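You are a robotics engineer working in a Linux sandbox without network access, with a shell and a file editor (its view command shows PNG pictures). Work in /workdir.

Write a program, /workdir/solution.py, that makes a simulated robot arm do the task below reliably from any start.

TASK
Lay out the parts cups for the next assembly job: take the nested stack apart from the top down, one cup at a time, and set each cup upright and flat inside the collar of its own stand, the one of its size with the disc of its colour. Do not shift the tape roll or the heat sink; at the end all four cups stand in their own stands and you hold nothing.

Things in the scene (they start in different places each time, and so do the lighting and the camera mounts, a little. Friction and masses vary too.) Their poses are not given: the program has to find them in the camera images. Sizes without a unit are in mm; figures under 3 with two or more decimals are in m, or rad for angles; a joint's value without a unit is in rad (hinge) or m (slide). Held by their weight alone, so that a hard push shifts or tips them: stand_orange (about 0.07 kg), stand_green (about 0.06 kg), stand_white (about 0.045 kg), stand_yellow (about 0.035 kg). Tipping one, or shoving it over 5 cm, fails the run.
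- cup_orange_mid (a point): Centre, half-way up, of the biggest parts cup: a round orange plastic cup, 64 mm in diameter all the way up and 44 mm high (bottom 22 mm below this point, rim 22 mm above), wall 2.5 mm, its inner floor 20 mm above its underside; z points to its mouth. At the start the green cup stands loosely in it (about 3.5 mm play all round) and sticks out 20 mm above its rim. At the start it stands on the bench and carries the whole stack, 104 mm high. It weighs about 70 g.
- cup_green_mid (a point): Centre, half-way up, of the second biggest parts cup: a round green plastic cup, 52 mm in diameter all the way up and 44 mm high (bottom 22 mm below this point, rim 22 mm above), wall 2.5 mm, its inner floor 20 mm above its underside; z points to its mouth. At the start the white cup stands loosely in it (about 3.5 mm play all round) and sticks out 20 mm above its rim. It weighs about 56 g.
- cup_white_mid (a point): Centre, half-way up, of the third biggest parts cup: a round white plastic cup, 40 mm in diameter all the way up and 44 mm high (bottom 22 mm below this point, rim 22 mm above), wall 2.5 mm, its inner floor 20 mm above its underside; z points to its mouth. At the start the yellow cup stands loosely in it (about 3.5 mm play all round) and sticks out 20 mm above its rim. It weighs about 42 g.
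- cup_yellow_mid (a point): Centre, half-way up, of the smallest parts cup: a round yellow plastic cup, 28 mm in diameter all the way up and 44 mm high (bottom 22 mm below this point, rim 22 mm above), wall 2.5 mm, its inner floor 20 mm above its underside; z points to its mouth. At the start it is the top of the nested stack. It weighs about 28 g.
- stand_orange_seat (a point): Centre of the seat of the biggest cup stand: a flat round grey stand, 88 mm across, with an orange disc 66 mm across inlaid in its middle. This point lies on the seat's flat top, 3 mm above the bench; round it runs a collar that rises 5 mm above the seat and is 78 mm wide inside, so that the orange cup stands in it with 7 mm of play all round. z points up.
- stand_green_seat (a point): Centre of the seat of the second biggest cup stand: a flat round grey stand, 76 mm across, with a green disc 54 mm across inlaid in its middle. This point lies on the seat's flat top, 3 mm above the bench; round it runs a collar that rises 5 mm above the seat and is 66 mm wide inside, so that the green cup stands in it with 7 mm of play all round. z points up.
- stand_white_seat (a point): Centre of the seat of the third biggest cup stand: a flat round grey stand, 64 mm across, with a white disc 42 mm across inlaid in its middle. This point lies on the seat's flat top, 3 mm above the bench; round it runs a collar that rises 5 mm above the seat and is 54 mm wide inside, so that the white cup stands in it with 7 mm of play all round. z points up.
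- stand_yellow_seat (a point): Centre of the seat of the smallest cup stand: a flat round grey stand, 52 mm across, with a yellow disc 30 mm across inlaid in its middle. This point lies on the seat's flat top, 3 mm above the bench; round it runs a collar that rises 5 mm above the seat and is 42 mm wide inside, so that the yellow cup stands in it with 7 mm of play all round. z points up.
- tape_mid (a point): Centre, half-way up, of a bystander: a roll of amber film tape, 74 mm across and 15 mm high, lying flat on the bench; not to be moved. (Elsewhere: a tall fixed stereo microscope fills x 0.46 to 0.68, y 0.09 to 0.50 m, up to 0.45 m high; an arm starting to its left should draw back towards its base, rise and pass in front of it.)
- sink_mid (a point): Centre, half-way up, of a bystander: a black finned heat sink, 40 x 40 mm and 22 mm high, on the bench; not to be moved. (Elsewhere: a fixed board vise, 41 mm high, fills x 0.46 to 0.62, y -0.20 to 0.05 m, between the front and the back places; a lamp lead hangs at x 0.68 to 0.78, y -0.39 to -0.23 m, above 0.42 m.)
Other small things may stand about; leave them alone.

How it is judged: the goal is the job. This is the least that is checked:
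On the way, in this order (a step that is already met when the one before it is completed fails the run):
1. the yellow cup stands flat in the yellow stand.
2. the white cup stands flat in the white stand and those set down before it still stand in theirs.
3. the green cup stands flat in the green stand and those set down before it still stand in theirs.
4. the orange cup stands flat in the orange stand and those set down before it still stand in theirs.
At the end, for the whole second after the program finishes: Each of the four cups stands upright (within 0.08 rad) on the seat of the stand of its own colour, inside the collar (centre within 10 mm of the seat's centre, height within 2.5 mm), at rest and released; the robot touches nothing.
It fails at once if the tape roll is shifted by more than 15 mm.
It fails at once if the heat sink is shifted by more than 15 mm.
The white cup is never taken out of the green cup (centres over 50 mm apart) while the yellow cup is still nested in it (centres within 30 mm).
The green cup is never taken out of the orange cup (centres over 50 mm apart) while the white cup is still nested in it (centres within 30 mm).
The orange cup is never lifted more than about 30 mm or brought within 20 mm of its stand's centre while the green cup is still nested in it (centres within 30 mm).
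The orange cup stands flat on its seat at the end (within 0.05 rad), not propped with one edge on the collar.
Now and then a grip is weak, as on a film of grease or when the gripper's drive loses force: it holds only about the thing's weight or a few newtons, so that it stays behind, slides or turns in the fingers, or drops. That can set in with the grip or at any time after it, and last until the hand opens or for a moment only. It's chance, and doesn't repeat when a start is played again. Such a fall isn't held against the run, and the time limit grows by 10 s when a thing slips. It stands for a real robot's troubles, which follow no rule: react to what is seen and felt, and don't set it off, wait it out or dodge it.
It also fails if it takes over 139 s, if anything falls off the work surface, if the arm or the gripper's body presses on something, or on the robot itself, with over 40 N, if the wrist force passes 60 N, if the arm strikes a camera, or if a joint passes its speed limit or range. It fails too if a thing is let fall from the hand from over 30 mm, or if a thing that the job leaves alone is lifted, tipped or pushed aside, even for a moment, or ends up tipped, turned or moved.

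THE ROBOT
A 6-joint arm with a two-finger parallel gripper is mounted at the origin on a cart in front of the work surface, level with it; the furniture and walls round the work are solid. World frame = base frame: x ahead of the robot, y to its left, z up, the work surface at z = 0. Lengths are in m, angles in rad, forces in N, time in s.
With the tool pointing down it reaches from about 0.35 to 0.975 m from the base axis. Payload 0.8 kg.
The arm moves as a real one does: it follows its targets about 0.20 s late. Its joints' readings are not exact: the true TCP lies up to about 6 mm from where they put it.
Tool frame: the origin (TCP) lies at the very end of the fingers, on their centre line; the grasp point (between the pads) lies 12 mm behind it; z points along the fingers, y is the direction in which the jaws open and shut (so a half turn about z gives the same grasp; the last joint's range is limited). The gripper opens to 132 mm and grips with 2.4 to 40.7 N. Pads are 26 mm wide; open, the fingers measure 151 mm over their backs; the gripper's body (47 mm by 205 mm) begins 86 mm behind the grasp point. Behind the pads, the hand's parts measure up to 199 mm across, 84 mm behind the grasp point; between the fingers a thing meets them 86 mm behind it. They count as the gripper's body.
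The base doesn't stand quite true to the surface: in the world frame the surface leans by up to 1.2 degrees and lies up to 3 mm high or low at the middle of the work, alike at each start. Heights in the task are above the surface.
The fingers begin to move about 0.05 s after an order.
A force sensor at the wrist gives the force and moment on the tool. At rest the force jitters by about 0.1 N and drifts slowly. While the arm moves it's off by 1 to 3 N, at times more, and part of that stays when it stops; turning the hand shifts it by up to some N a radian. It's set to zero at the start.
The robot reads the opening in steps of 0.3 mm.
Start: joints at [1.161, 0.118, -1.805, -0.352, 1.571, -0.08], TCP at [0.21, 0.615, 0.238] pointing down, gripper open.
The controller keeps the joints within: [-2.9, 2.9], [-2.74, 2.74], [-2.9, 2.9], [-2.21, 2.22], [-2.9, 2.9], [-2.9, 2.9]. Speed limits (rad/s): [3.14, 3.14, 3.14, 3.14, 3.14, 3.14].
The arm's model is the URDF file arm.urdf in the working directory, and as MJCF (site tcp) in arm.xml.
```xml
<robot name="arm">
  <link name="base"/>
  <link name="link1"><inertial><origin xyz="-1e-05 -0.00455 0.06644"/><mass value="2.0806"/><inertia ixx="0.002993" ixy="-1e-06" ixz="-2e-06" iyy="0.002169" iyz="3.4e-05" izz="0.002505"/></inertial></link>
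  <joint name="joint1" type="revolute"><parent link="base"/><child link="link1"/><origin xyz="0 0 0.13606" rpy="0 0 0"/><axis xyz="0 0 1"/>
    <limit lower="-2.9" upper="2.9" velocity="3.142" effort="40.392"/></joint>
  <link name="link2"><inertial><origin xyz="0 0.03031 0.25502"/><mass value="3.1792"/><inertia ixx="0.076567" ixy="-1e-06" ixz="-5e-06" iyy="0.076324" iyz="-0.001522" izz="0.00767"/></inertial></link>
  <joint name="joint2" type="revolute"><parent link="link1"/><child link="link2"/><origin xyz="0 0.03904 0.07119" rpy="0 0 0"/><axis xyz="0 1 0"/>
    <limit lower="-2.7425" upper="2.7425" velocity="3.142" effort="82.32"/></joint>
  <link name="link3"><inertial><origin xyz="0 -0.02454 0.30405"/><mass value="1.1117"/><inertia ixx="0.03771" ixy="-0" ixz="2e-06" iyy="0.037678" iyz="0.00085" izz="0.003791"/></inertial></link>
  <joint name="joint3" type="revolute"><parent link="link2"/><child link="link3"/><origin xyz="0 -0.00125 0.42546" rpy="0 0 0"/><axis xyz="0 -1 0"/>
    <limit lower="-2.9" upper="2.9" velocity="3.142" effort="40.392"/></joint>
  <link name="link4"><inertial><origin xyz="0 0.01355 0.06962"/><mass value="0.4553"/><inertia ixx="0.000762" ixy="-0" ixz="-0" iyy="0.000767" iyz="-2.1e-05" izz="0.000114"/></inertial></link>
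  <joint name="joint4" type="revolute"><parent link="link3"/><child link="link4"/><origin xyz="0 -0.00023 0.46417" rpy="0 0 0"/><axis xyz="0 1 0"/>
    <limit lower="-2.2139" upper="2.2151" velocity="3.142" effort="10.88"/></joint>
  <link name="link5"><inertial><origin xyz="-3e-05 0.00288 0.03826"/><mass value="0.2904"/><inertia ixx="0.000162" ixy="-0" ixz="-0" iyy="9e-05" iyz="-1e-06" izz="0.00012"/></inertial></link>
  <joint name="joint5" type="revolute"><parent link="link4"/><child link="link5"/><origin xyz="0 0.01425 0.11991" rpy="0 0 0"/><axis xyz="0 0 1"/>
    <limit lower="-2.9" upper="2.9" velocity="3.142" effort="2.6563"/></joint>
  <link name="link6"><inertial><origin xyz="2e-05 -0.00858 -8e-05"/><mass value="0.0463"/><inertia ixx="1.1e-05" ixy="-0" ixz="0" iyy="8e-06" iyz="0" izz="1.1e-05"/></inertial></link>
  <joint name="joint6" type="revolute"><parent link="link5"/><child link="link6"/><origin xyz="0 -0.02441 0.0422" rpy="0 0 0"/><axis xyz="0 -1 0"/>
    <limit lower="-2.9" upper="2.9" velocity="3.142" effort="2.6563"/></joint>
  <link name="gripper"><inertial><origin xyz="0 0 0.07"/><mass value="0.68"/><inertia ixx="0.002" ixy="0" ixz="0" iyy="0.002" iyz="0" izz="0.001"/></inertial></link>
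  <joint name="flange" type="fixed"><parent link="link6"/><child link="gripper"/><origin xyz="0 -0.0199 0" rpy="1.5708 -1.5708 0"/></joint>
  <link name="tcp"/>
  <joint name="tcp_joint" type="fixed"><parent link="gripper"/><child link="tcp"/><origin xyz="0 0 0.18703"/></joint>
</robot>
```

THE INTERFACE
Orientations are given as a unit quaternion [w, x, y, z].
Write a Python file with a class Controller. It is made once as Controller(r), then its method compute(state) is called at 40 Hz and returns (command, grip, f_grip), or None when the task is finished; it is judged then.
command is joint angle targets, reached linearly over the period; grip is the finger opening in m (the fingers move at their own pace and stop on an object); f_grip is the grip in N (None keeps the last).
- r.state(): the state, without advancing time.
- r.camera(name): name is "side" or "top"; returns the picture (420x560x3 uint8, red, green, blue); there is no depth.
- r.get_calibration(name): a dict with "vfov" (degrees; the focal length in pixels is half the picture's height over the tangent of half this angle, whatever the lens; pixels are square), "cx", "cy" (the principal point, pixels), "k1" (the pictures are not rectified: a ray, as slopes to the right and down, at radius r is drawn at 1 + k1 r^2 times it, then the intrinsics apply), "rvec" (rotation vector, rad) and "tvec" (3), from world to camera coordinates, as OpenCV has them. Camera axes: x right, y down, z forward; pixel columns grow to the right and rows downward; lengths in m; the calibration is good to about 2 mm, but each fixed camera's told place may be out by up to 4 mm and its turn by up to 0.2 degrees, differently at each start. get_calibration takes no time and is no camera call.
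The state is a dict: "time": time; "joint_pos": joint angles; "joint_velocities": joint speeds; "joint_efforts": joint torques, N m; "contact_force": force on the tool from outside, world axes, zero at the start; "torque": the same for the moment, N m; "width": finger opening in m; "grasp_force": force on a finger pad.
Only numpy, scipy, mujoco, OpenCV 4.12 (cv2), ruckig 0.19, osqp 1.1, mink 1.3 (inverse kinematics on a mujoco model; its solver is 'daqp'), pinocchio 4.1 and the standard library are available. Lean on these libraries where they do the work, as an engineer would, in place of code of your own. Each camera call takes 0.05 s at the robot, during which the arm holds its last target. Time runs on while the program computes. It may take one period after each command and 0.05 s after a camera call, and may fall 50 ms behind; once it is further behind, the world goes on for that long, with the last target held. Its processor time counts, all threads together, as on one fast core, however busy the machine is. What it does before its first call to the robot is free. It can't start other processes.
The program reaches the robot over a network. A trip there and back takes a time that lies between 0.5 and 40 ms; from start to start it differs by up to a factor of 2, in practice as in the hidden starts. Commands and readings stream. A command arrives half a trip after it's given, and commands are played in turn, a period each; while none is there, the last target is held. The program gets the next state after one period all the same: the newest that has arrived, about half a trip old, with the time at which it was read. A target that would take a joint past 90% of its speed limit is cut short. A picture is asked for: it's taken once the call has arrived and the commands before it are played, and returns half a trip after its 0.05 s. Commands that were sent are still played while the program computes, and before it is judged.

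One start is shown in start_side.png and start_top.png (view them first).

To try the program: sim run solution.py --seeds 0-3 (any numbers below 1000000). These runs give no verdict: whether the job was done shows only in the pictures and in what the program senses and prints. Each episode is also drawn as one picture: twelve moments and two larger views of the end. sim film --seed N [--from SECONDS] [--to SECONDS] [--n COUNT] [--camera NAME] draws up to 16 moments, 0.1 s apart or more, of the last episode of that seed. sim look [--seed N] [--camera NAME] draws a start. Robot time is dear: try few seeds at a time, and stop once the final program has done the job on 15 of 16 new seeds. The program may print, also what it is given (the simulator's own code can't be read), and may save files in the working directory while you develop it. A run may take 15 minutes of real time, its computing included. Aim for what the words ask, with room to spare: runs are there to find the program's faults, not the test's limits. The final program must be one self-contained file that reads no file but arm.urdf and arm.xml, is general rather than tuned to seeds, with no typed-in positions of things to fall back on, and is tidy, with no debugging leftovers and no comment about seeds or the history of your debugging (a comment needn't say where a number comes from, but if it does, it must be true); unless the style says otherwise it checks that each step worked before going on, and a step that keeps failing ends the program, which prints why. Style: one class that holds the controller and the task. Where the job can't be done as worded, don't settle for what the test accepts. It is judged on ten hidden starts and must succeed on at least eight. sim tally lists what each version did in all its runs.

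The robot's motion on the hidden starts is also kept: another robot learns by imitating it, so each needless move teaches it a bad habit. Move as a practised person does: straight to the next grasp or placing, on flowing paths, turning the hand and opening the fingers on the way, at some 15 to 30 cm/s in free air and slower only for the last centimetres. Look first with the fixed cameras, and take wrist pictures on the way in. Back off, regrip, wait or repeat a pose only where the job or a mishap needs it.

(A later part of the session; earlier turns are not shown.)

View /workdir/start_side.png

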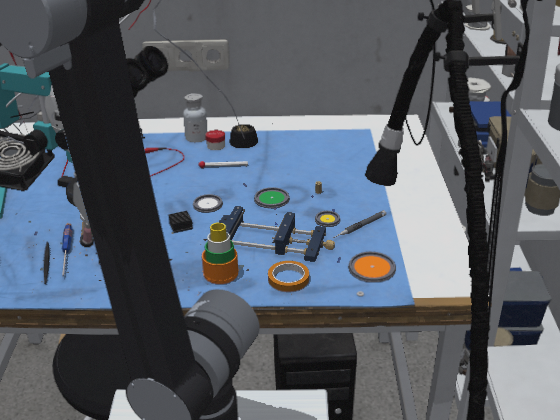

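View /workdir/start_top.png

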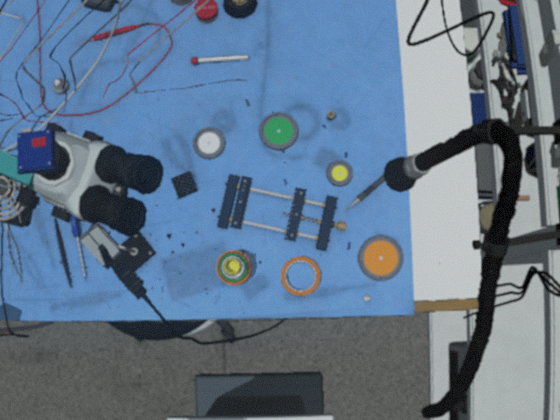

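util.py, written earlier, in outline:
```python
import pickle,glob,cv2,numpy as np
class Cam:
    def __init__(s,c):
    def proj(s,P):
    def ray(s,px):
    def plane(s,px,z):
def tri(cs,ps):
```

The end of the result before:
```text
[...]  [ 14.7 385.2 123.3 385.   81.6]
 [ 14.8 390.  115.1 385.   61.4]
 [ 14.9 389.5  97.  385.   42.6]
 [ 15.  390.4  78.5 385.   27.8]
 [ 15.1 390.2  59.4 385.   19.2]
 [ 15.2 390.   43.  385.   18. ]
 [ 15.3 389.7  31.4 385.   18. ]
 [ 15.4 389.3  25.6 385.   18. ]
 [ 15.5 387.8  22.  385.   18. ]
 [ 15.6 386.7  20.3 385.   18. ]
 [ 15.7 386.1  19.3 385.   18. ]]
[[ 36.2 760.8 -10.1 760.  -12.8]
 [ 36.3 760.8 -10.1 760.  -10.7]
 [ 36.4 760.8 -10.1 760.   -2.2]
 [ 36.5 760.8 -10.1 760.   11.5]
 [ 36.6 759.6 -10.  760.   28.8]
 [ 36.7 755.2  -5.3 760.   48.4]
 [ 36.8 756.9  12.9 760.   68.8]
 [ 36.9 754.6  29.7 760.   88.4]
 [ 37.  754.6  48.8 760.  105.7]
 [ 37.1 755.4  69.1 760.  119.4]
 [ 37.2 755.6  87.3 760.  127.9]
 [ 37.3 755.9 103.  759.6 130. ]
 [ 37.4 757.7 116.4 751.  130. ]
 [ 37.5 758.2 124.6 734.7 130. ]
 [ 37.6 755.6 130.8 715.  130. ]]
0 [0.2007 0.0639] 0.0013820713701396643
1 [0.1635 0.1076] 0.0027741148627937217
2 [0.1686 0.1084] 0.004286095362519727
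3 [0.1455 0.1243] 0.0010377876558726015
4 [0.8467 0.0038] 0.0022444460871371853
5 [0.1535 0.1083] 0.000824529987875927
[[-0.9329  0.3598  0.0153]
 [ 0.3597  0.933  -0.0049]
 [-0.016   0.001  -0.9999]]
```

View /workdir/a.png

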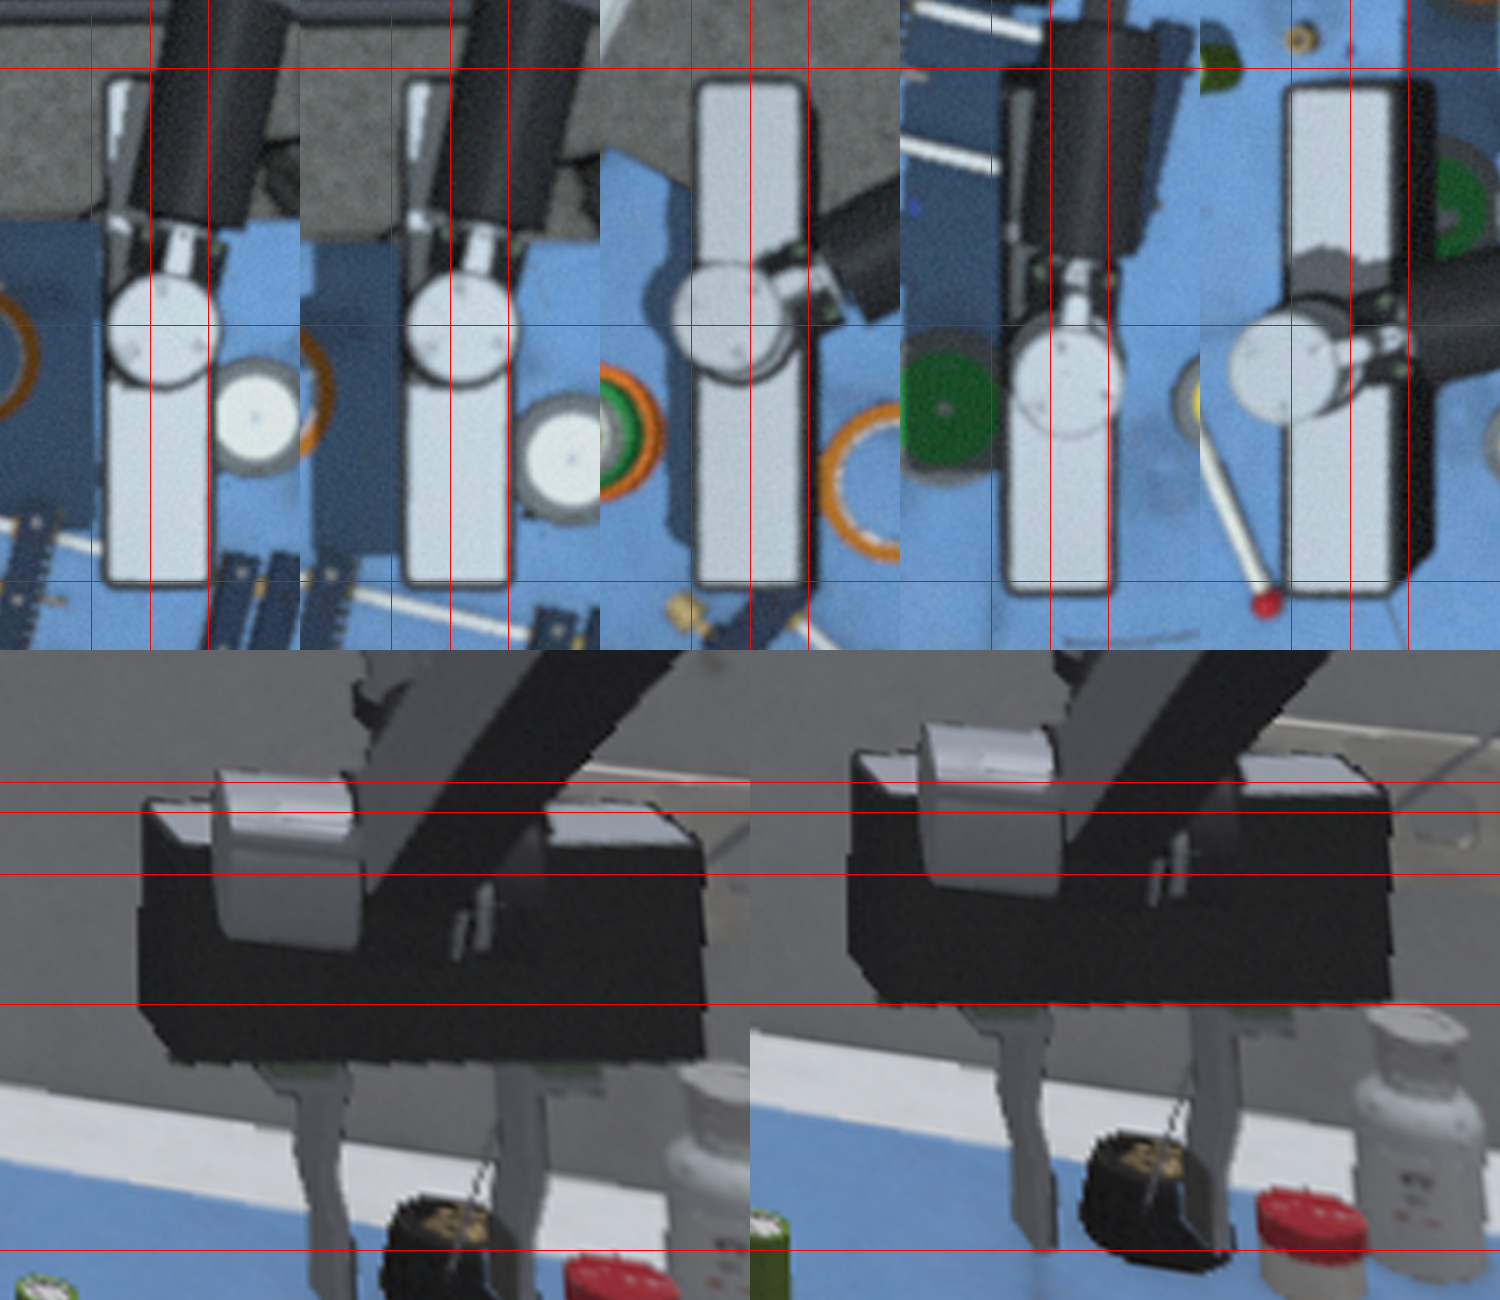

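```bash
cd /workdir; python - <<'E'
from util import *
from scipy.signal import lfilter
z=np.load('p.npz');t,P,PC,F,W,Q,C=[z[k] for k in 't P PC F W Q C'.split()]
log,pics,cal=pickle.load(open('data/probe1172.pkl','rb'))
E=np.array([l[0]['joint_efforts'] for l in log])
T=np.arange(0,41,.005)
def filt(c,d=.15,tau=.11):
    c0=c[0];c=np.interp(T-d,t,c)-c0;a=np.exp(-.005/tau);return np.interp(t,T,lfilter([1-a],[1,-a],c)+c0)
Y=np.c_[tuple(filt(c) for c in C.T)];V=np.gradient(Y,t,axis=0)
for nm,k in(('c.png',(t>0)&(t<17)),('b.png',(t>19)&(t<39))):
  plot(t[k],[('err',(Q-Y)[k,:5],-.015,.015),('V',V[k,:5]),('V small',V[k,:5],-.05,.05),('eff',E[k,:4]-E[k,:4].mean(0))],nm)
E
```

View /workdir/c.png

View /workdir/b.png

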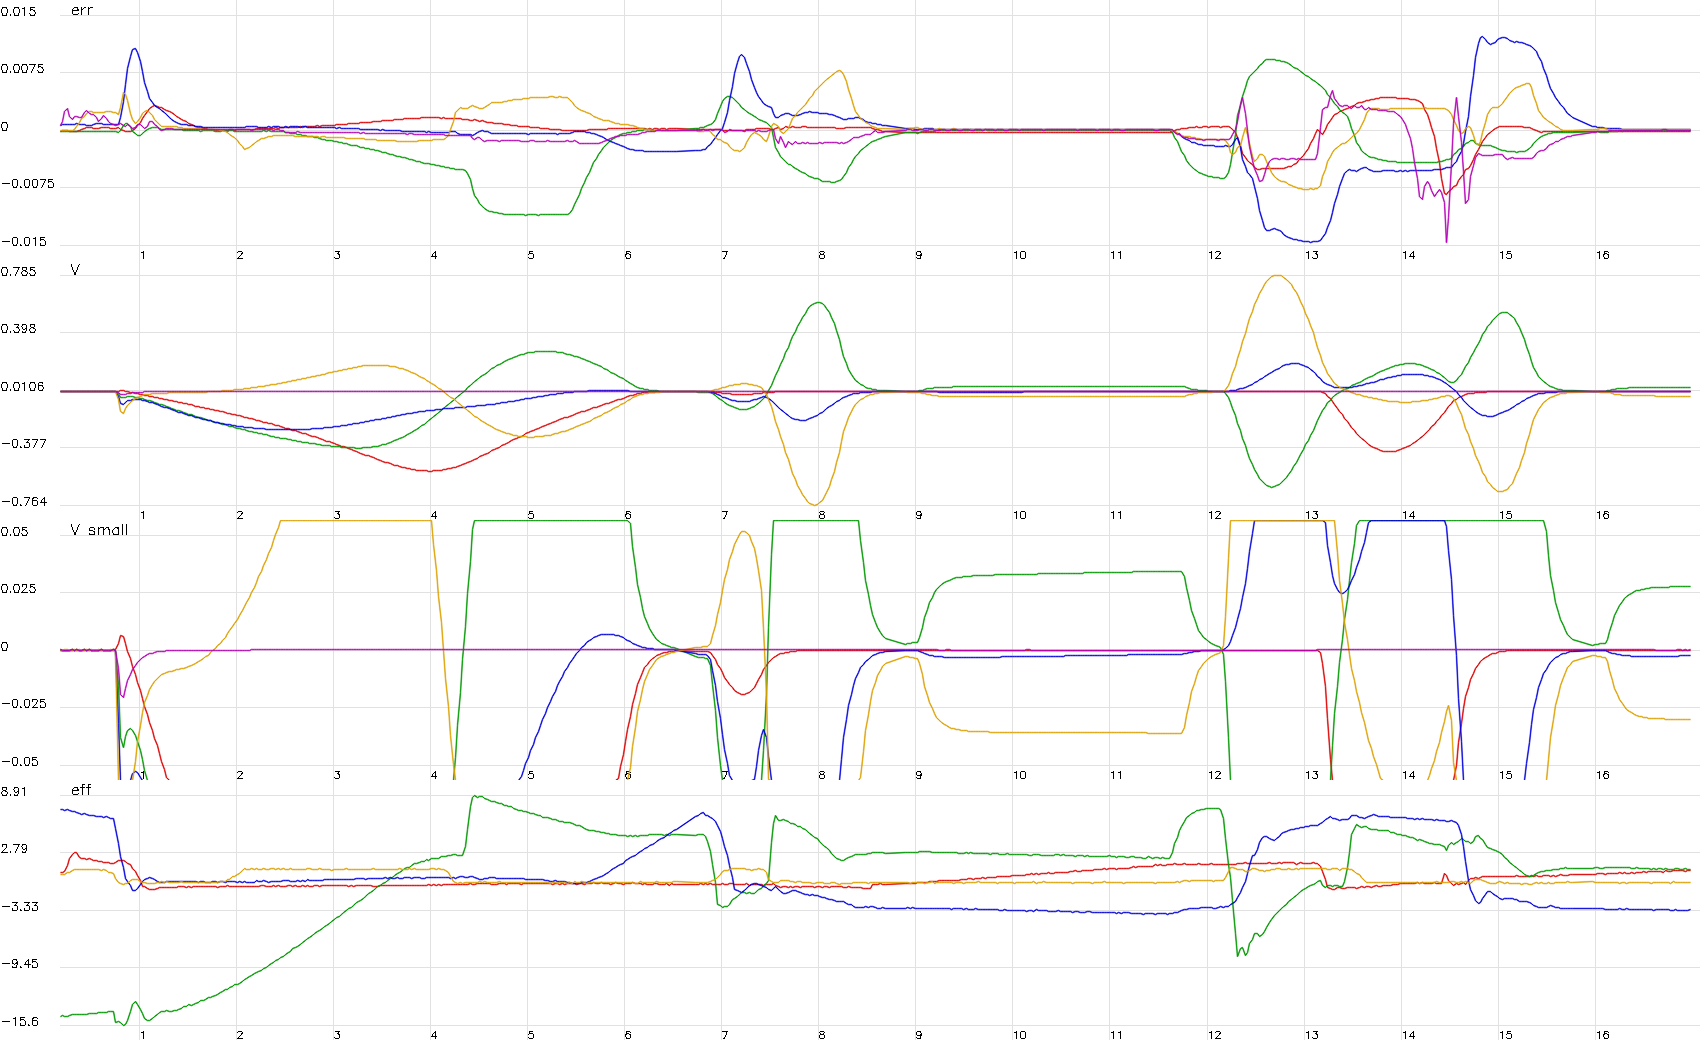

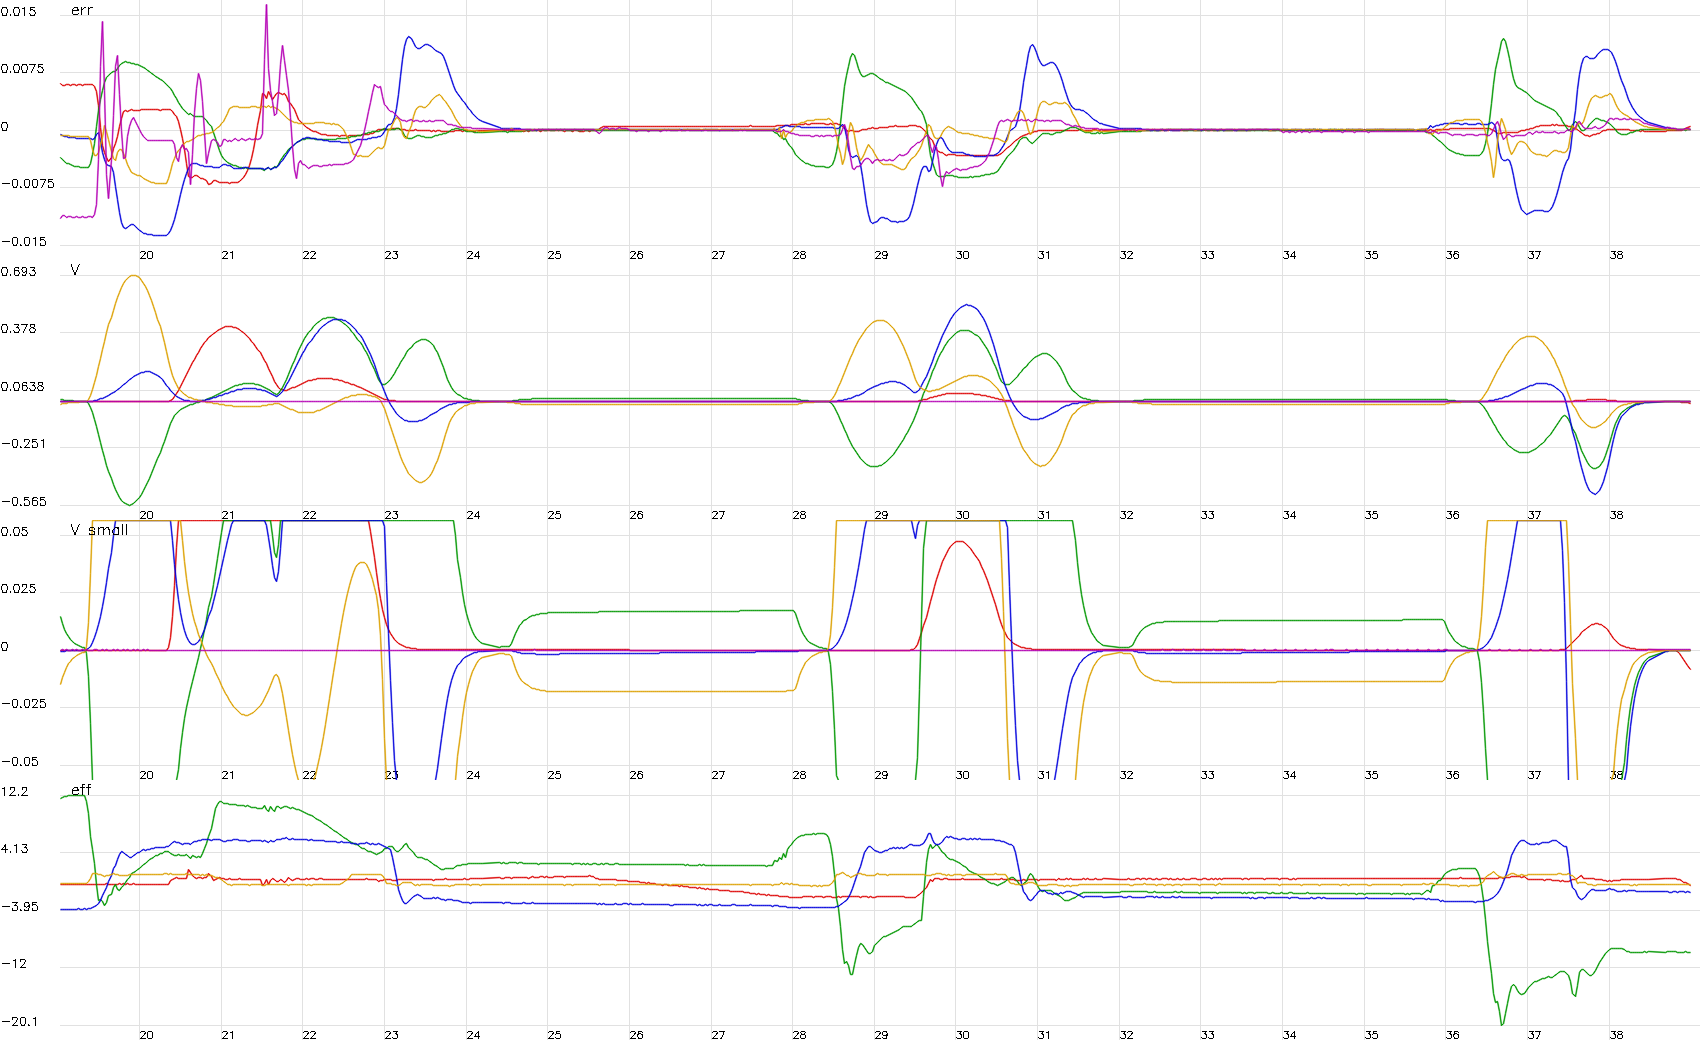

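```bash
cd /workdir; python - <<'E'
from util import *
def rect(z,x0=.1,x1=.85,y0=-.48,y1=.35,res=.0005):
    X,Y=np.meshgrid(np.arange(x1,x0,-res),np.arange(y1,y0,-res),indexing='ij');o=[]
    for d in D:
        u=Cam(d['ctop']).proj(np.stack([X,Y,0*X+z],-1)).astype(np.float32)
        o.append(cv2.remap(np.mean(d['top'],0)[...,::-1].astype(np.float32),u[...,0],u[...,1],cv2.INTER_CUBIC))
    im=(255*np.clip(np.mean(o,0)/255,0,1)**.7).astype(np.uint8)
    for x in np.arange(np.ceil(x0*20)/20,x1,.05):r=int((x1-x)/res);cv2.line(im,(0,r),(9999,r),(0,0,255));cv2.putText(im,'%.2f'%x,(0,r),0,.5,(0,0,255))
    for y in np.arange(np.ceil(y0*20)/20,y1,.05):c=int((y1-y)/res);cv2.line(im,(c,0),(c,9999),(0,0,255));cv2.putText(im,'%.2f'%y,(c,12),0,.5,(0,0,255))
    return im
cv2.imwrite('a.png',rect(.025,.3,.82,-.4,.35))
cv2.imwrite('b.png',rect(.365,.15,.72,-.45,.35))
# side average, resampled into first camera through plane x=.55
o=[]
res=.0006;Z,Y=np.meshgrid(np.arange(.5,-.2,-res),np.arange(.25,-.45,-res),indexing='ij')
for d in D:
    u=Cam(d['cside']).proj(np.stack([0*Y+.56,Y,Z],-1)).astype(np.float32)
    o.append(cv2.remap(np.mean(d['side'],0)[...,::-1].astype(np.float32),u[...,0],u[...,1],cv2.INTER_CUBIC))
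im=(255*np.clip(np.mean(o,0)/255,0,1)**.7).astype(np.uint8)
for z in np.arange(-.2,.5,.05):r=int((.5-z)/res);cv2.line(im,(0,r),(9999,r),(0,0,255));cv2.putText(im,'%.2f'%z,(0,r),0,.5,(0,0,255))
for y in np.arange(-.45,.25,.05):c=int((.25-y)/res);cv2.line(im,(c,0),(c,9999),(0,0,255));cv2.putText(im,'%.2f'%y,(c,12),0,.5,(0,0,255))
cv2.imwrite('c.png',im)
d=D[0];cs=[Cam(d['c'+n]) for n in('top','side')]
for nm,a,b in [('jaw0',(698,590),(640,680)),('jaw1',(737,590),(676,657)),('jaw2',(908,630),(840,670)),('jaw3',(1000,660),(931,712)),('knob',(1046,666),(974,730)),('h1',(1480,1000),(1420,520)),('h2',(1400,1190),(1428,900)),('h3',(1580,480),(1355,20))]:
    a=(np.array(a)-1)/3;b=(np.array(b)-1)/3;P=tri(cs,[a,b]);print(nm,P,cs[0].proj(P)-a,cs[1].proj(P)-b)
for a in[(1580,480),(1560,620),(1520,750),(1480,1000),(1440,1130),(1380,1200),(1300,1230)]:
    print(a,[(z,(cs[1].proj(P:=cs[0].plane(np.array(a)/3,z))*3).round(),P[:2].round(3)) for z in(.1,.2,.3,.4,.45)])
E
```

View /workdir/a.png

View /workdir/b.png

View /workdir/c.png

```text
jaw0 [0.5585 0.0286 0.0175] [ 1.8657 -0.1107] [-1.7698 -0.0201]
jaw1 [0.5559 0.0039 0.0366] [ 1.7295 -0.0894] [-1.6299 -0.0055]
jaw2 [ 0.5292 -0.0995  0.0424] [ 2.3512 -0.0322] [-2.236   0.0692]
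jaw3 [ 0.5116 -0.1558  0.021 ] [2.4828 0.0169] [-2.4034  0.1183]
knob [ 0.5083 -0.1838  0.0087] [1.9682 0.0297] [-1.9183  0.114 ]
h1 [ 0.3129 -0.3825  0.2734] [1.9576 0.245 ] [-2.109   0.3636]
h2 [ 0.1912 -0.3754  0.1328] [2.4484 0.2798] [-3.0365  0.4001]
h3 [ 0.5525 -0.387   0.4514] [2.3141 0.2994] [-1.9095  0.4195]
(1580, 480) [(0.1, array([1443.,  518.]), array([ 0.606, -0.503])), (0.2, array([1419.,  393.]), array([ 0.591, -0.47 ])), (0.3, array([1392.,  256.]), array([ 0.576, -0.436])), (0.4, array([1361.,  104.]), array([ 0.56 , -0.402])), (0.45, array([1344.,   22.]), array([ 0.553, -0.385]))]
(1560, 620) [(0.1, array([1450.,  587.]), array([ 0.522, -0.485])), (0.2, array([1426.,  454.]), array([ 0.513, -0.453])), (0.3, array([1397.,  306.]), array([ 0.504, -0.42 ])), (0.4, array([1365.,  144.]), array([ 0.496, -0.388])), (0.45, array([1346.,   57.]), array([ 0.491, -0.371]))]
(1520, 750) [(0.1, array([1437.,  657.]), array([ 0.445, -0.456])), (0.2, array([1412.,  514.]), array([ 0.442, -0.426])), (0.3, array([1383.,  357.]), array([ 0.44 , -0.396])), (0.4, array([1350.,  185.]), array([ 0.437, -0.365])), (0.45, array([1332.,   92.]), array([ 0.435, -0.35 ]))]
(1480, 1000) [(0.1, array([1456.,  813.]), array([ 0.298, -0.429])), (0.2, array([1430.,  650.]), array([ 0.306, -0.4  ])), (0.3, array([1399.,  471.]), array([ 0.315, -0.372])), (0.4, array([1362.,  274.]), array([ 0.324, -0.344])), (0.45, array([1342.,  170.]), array([ 0.328, -0.33 ]))]
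(1440, 1130) [(0.1, array([1448.,  910.]), array([ 0.221, -0.404])), (0.2, array([1421.,  734.]), array([ 0.235, -0.378])), (0.3, array([1390.,  540.]), array([ 0.25 , -0.352])), (0.4, array([1352.,  329.]), array([ 0.265, -0.325])), (0.45, array([1332.,  217.]), array([ 0.272, -0.312]))]
(1380, 1200) [(0.1, array([1396.,  966.]), array([ 0.18 , -0.367])), (0.2, array([1371.,  783.]), array([ 0.198, -0.344])), (0.3, array([1340.,  581.]), array([ 0.216, -0.321])), (0.4, array([1305.,  360.]), array([ 0.234, -0.297])), (0.45, array([1285.,  244.]), array([ 0.243, -0.286]))]
(1300, 1230) [(0.1, array([1305.,  991.]), array([ 0.166, -0.318])), (0.2, array([1282.,  804.]), array([ 0.185, -0.299])), (0.3, array([1255.,  598.]), array([ 0.204, -0.279])), (0.4, array([1223.,  373.]), array([ 0.223, -0.26 ])), (0.45, array([1206.,  254.]), array([ 0.232, -0.25 ]))]
```

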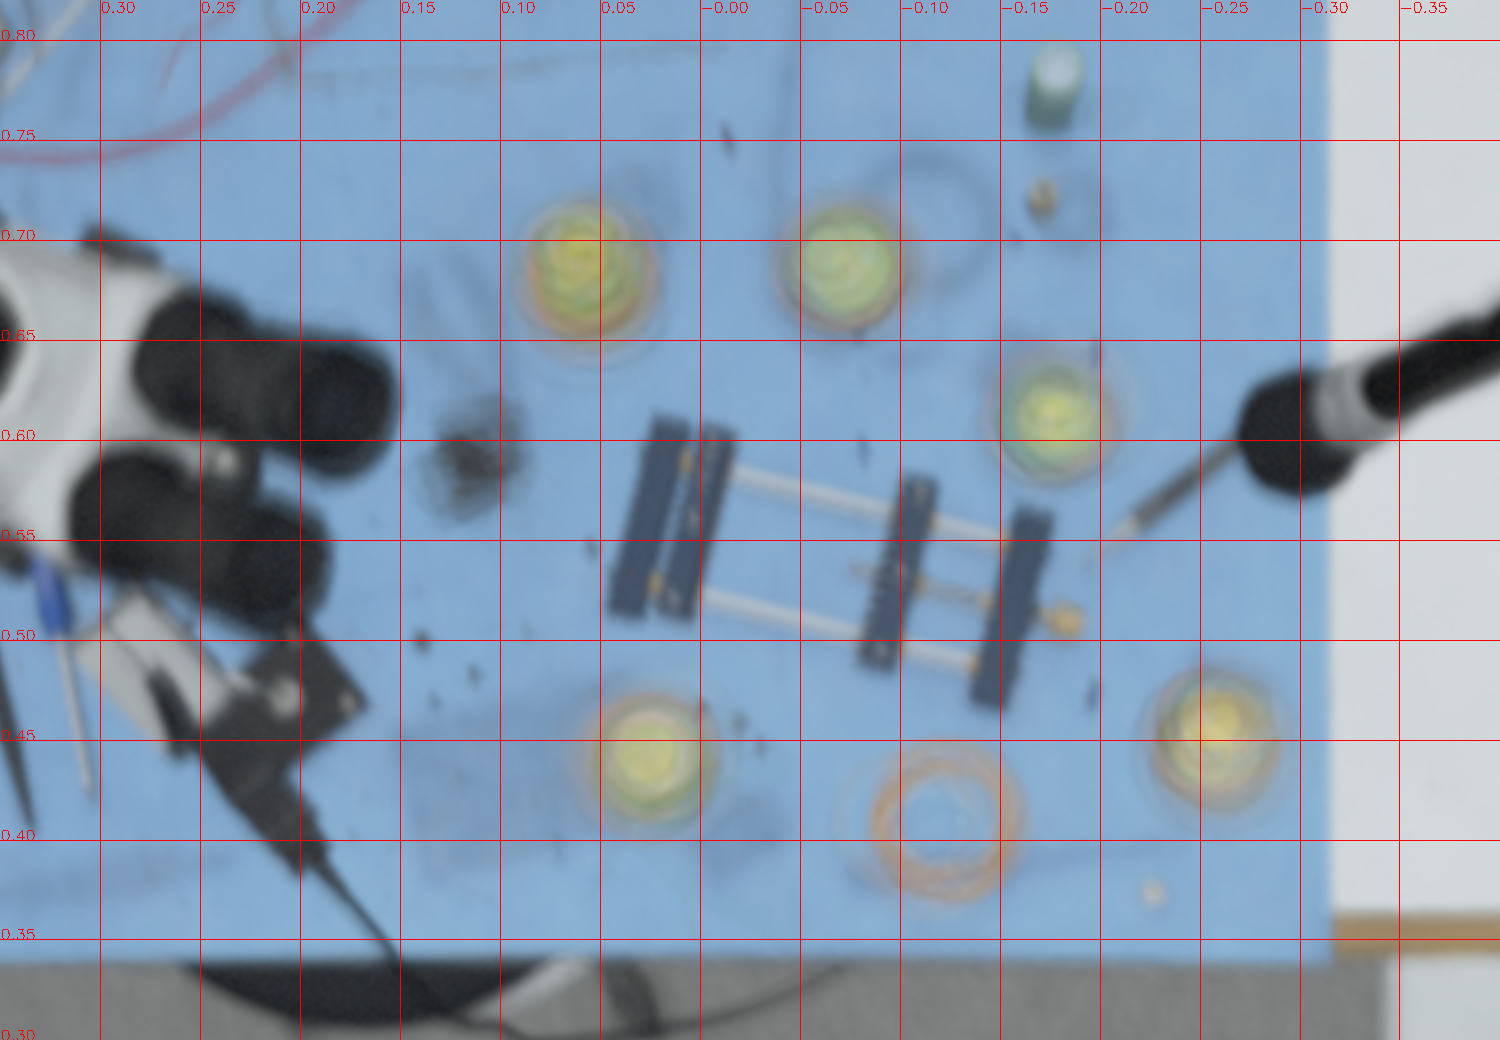

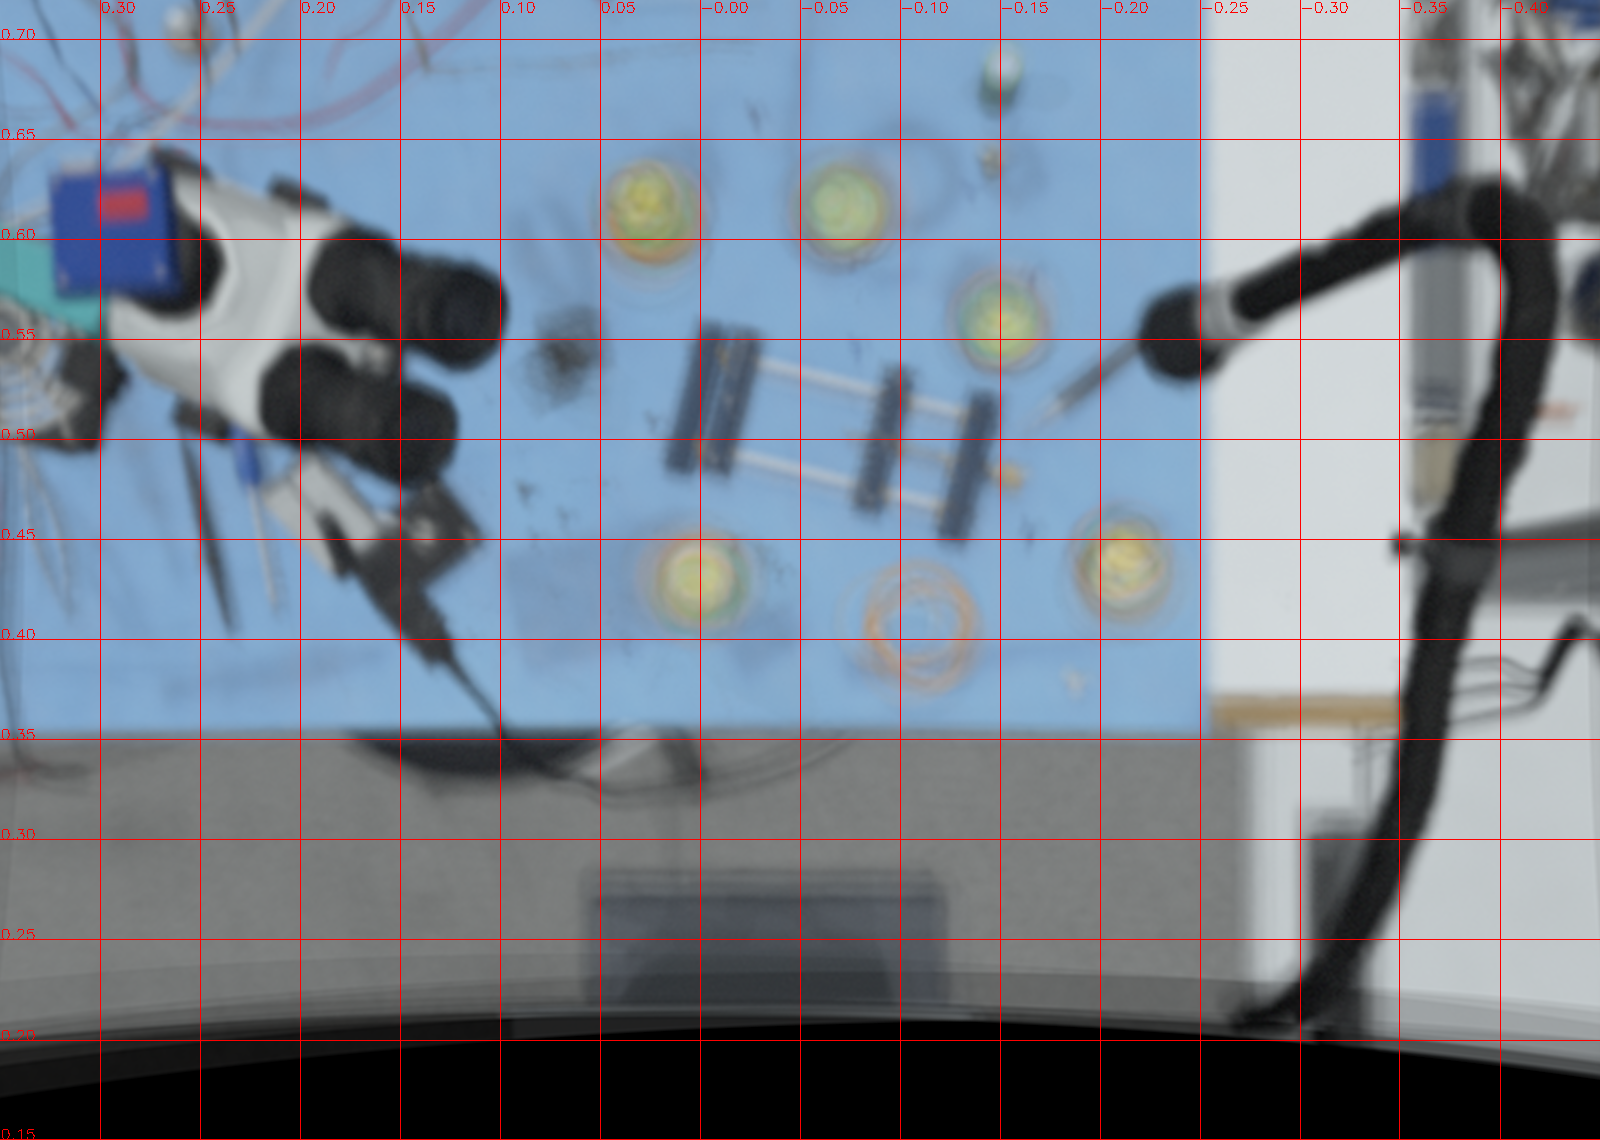

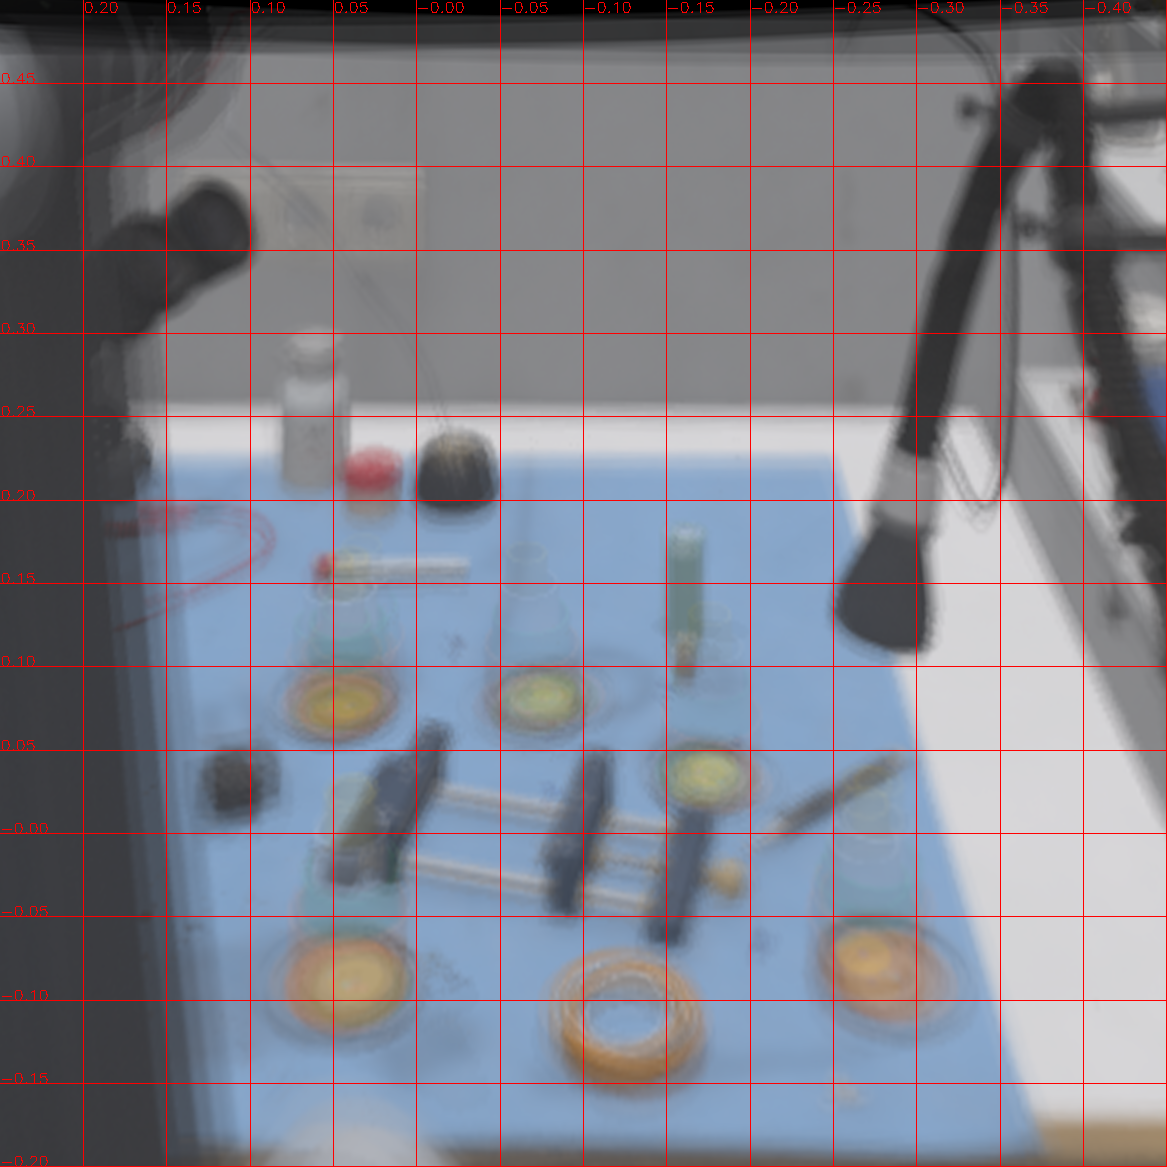

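```bash
cd /workdir; python - <<'E'
from util import *
places=np.array([[.443,.027],[.685,.06],[.692,-.075],[.613,-.18],[.45,-.26]])
rows=[]
for d in D:
    cs=[Cam(d['c'+n]) for n in('top','side')];tp,sd=d['top'][0],d['side'][0]
    # stack = place with most green+orange+yellow mix
    h=cv2.cvtColor(tp,cv2.COLOR_RGB2HSV);best=None
    for p in places:
        u=cs[0].proj([*p,.05]).astype(int);w=h[u[1]-22:u[1]+22,u[0]-22:u[0]+22];w=w[w[...,1]>80][:,0]
        sc=min(((w>5)&(w<20)).sum(),((w>50)&(w<85)).sum())
        if best is None or sc>best[0]:best=(sc,p)
    p=best[1];u=cs[0].proj([*p,.05]).astype(int);v=cs[1].proj([*p,.05]).astype(int)
    a=tp[u[1]-32:u[1]+32,u[0]-30:u[0]+30];b=sd[v[1]-40:v[1]+40,v[0]-30:v[0]+30]
    rows.append(cv2.resize(np.vstack([a,b])[...,::-1],None,fx=5,fy=5,interpolation=cv2.INTER_NEAREST))
    w=cv2.cvtColor(b,cv2.COLOR_RGB2HSV);ys,xs=np.nonzero((w[...,0]>20)&(w[...,0]<36)&(w[...,1]>90));k=np.abs(xs-30)<14;x=int(np.median(xs[k]));y=int(np.median(ys[k]))
    print([tuple(int(q) for q in b[y+k,x]) for k in(2,12,21,33)],sd[300,300] if 0 else np.median(sd[150:300,200:400].reshape(-1,3),0),np.median(tp[100:300,200:400].reshape(-1,3),0),np.std(d['side'][0].astype(float)-d['side'][1])/1.41,np.std(d['top'][0].astype(float)-d['top'][1])/1.41)
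cv2.imwrite('a.png',np.vstack([np.hstack(rows[:6]),np.hstack(rows[6:])]))
E
```

View /workdir/a.png

```text
[(125, 107, 31), (107, 108, 103), (29, 77, 42), (117, 62, 25)] [ 99. 128. 165.] [ 98. 137. 176.] 1.0127865420922282 2.8605953369818176
[(111, 98, 29), (106, 108, 110), (50, 113, 67), (138, 74, 29)] [ 97. 128. 168.] [ 99. 140. 185.] 1.0207917256831356 2.7899611777517177
[(118, 104, 31), (115, 116, 119), (70, 117, 85), (205, 108, 36)] [102. 135. 178.] [101. 141. 186.] 0.9924089417654025 2.807336389134228
[(93, 78, 23), (99, 99, 98), (29, 76, 42), (102, 55, 22)] [100. 132. 173.] [ 99. 139. 187.] 1.0315821410257555 2.8625616507568115
[(95, 79, 20), (100, 94, 95), (26, 64, 36), (92, 46, 14)] [112. 145. 188.] [105. 147. 188.] 1.117494037702469 2.930042775013328
[(107, 94, 54), (110, 109, 111), (74, 111, 88), (119, 72, 53)] [103. 135. 176.] [105. 150. 189.] 0.9088274060384268 2.8905673307006636
[(119, 98, 27), (109, 110, 116), (27, 77, 43), (121, 65, 25)] [ 97. 130. 176.] [ 94. 134. 167.] 1.0642164731595531 2.8135660771550626
[(97, 85, 26), (103, 105, 108), (30, 68, 40), (100, 56, 24)] [111. 150. 197.] [ 89. 128. 172.] 0.9905408544684421 3.0463046972053163
[(123, 106, 57), (114, 113, 110), (44, 84, 64), (123, 73, 56)] [108. 138. 175.] [110. 151. 195.] 0.8957057907797824 2.8989815919342243
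[(103, 91, 59), (102, 101, 106), (98, 101, 104), (96, 78, 59)] [109. 144. 188.] [103. 147. 193.] 0.8742093694415579 2.870194233734122
[(135, 121, 63), (130, 125, 128), (53, 89, 70), (128, 77, 61)] [ 97. 123. 155.] [103. 141. 187.] 0.852570330358588 2.6486568767853607
[(136, 122, 57), (123, 124, 126), (117, 122, 121), (92, 72, 53)] [ 95. 123. 160.] [ 93. 132. 177.] 0.9116769824548124 2.865071815358358
```

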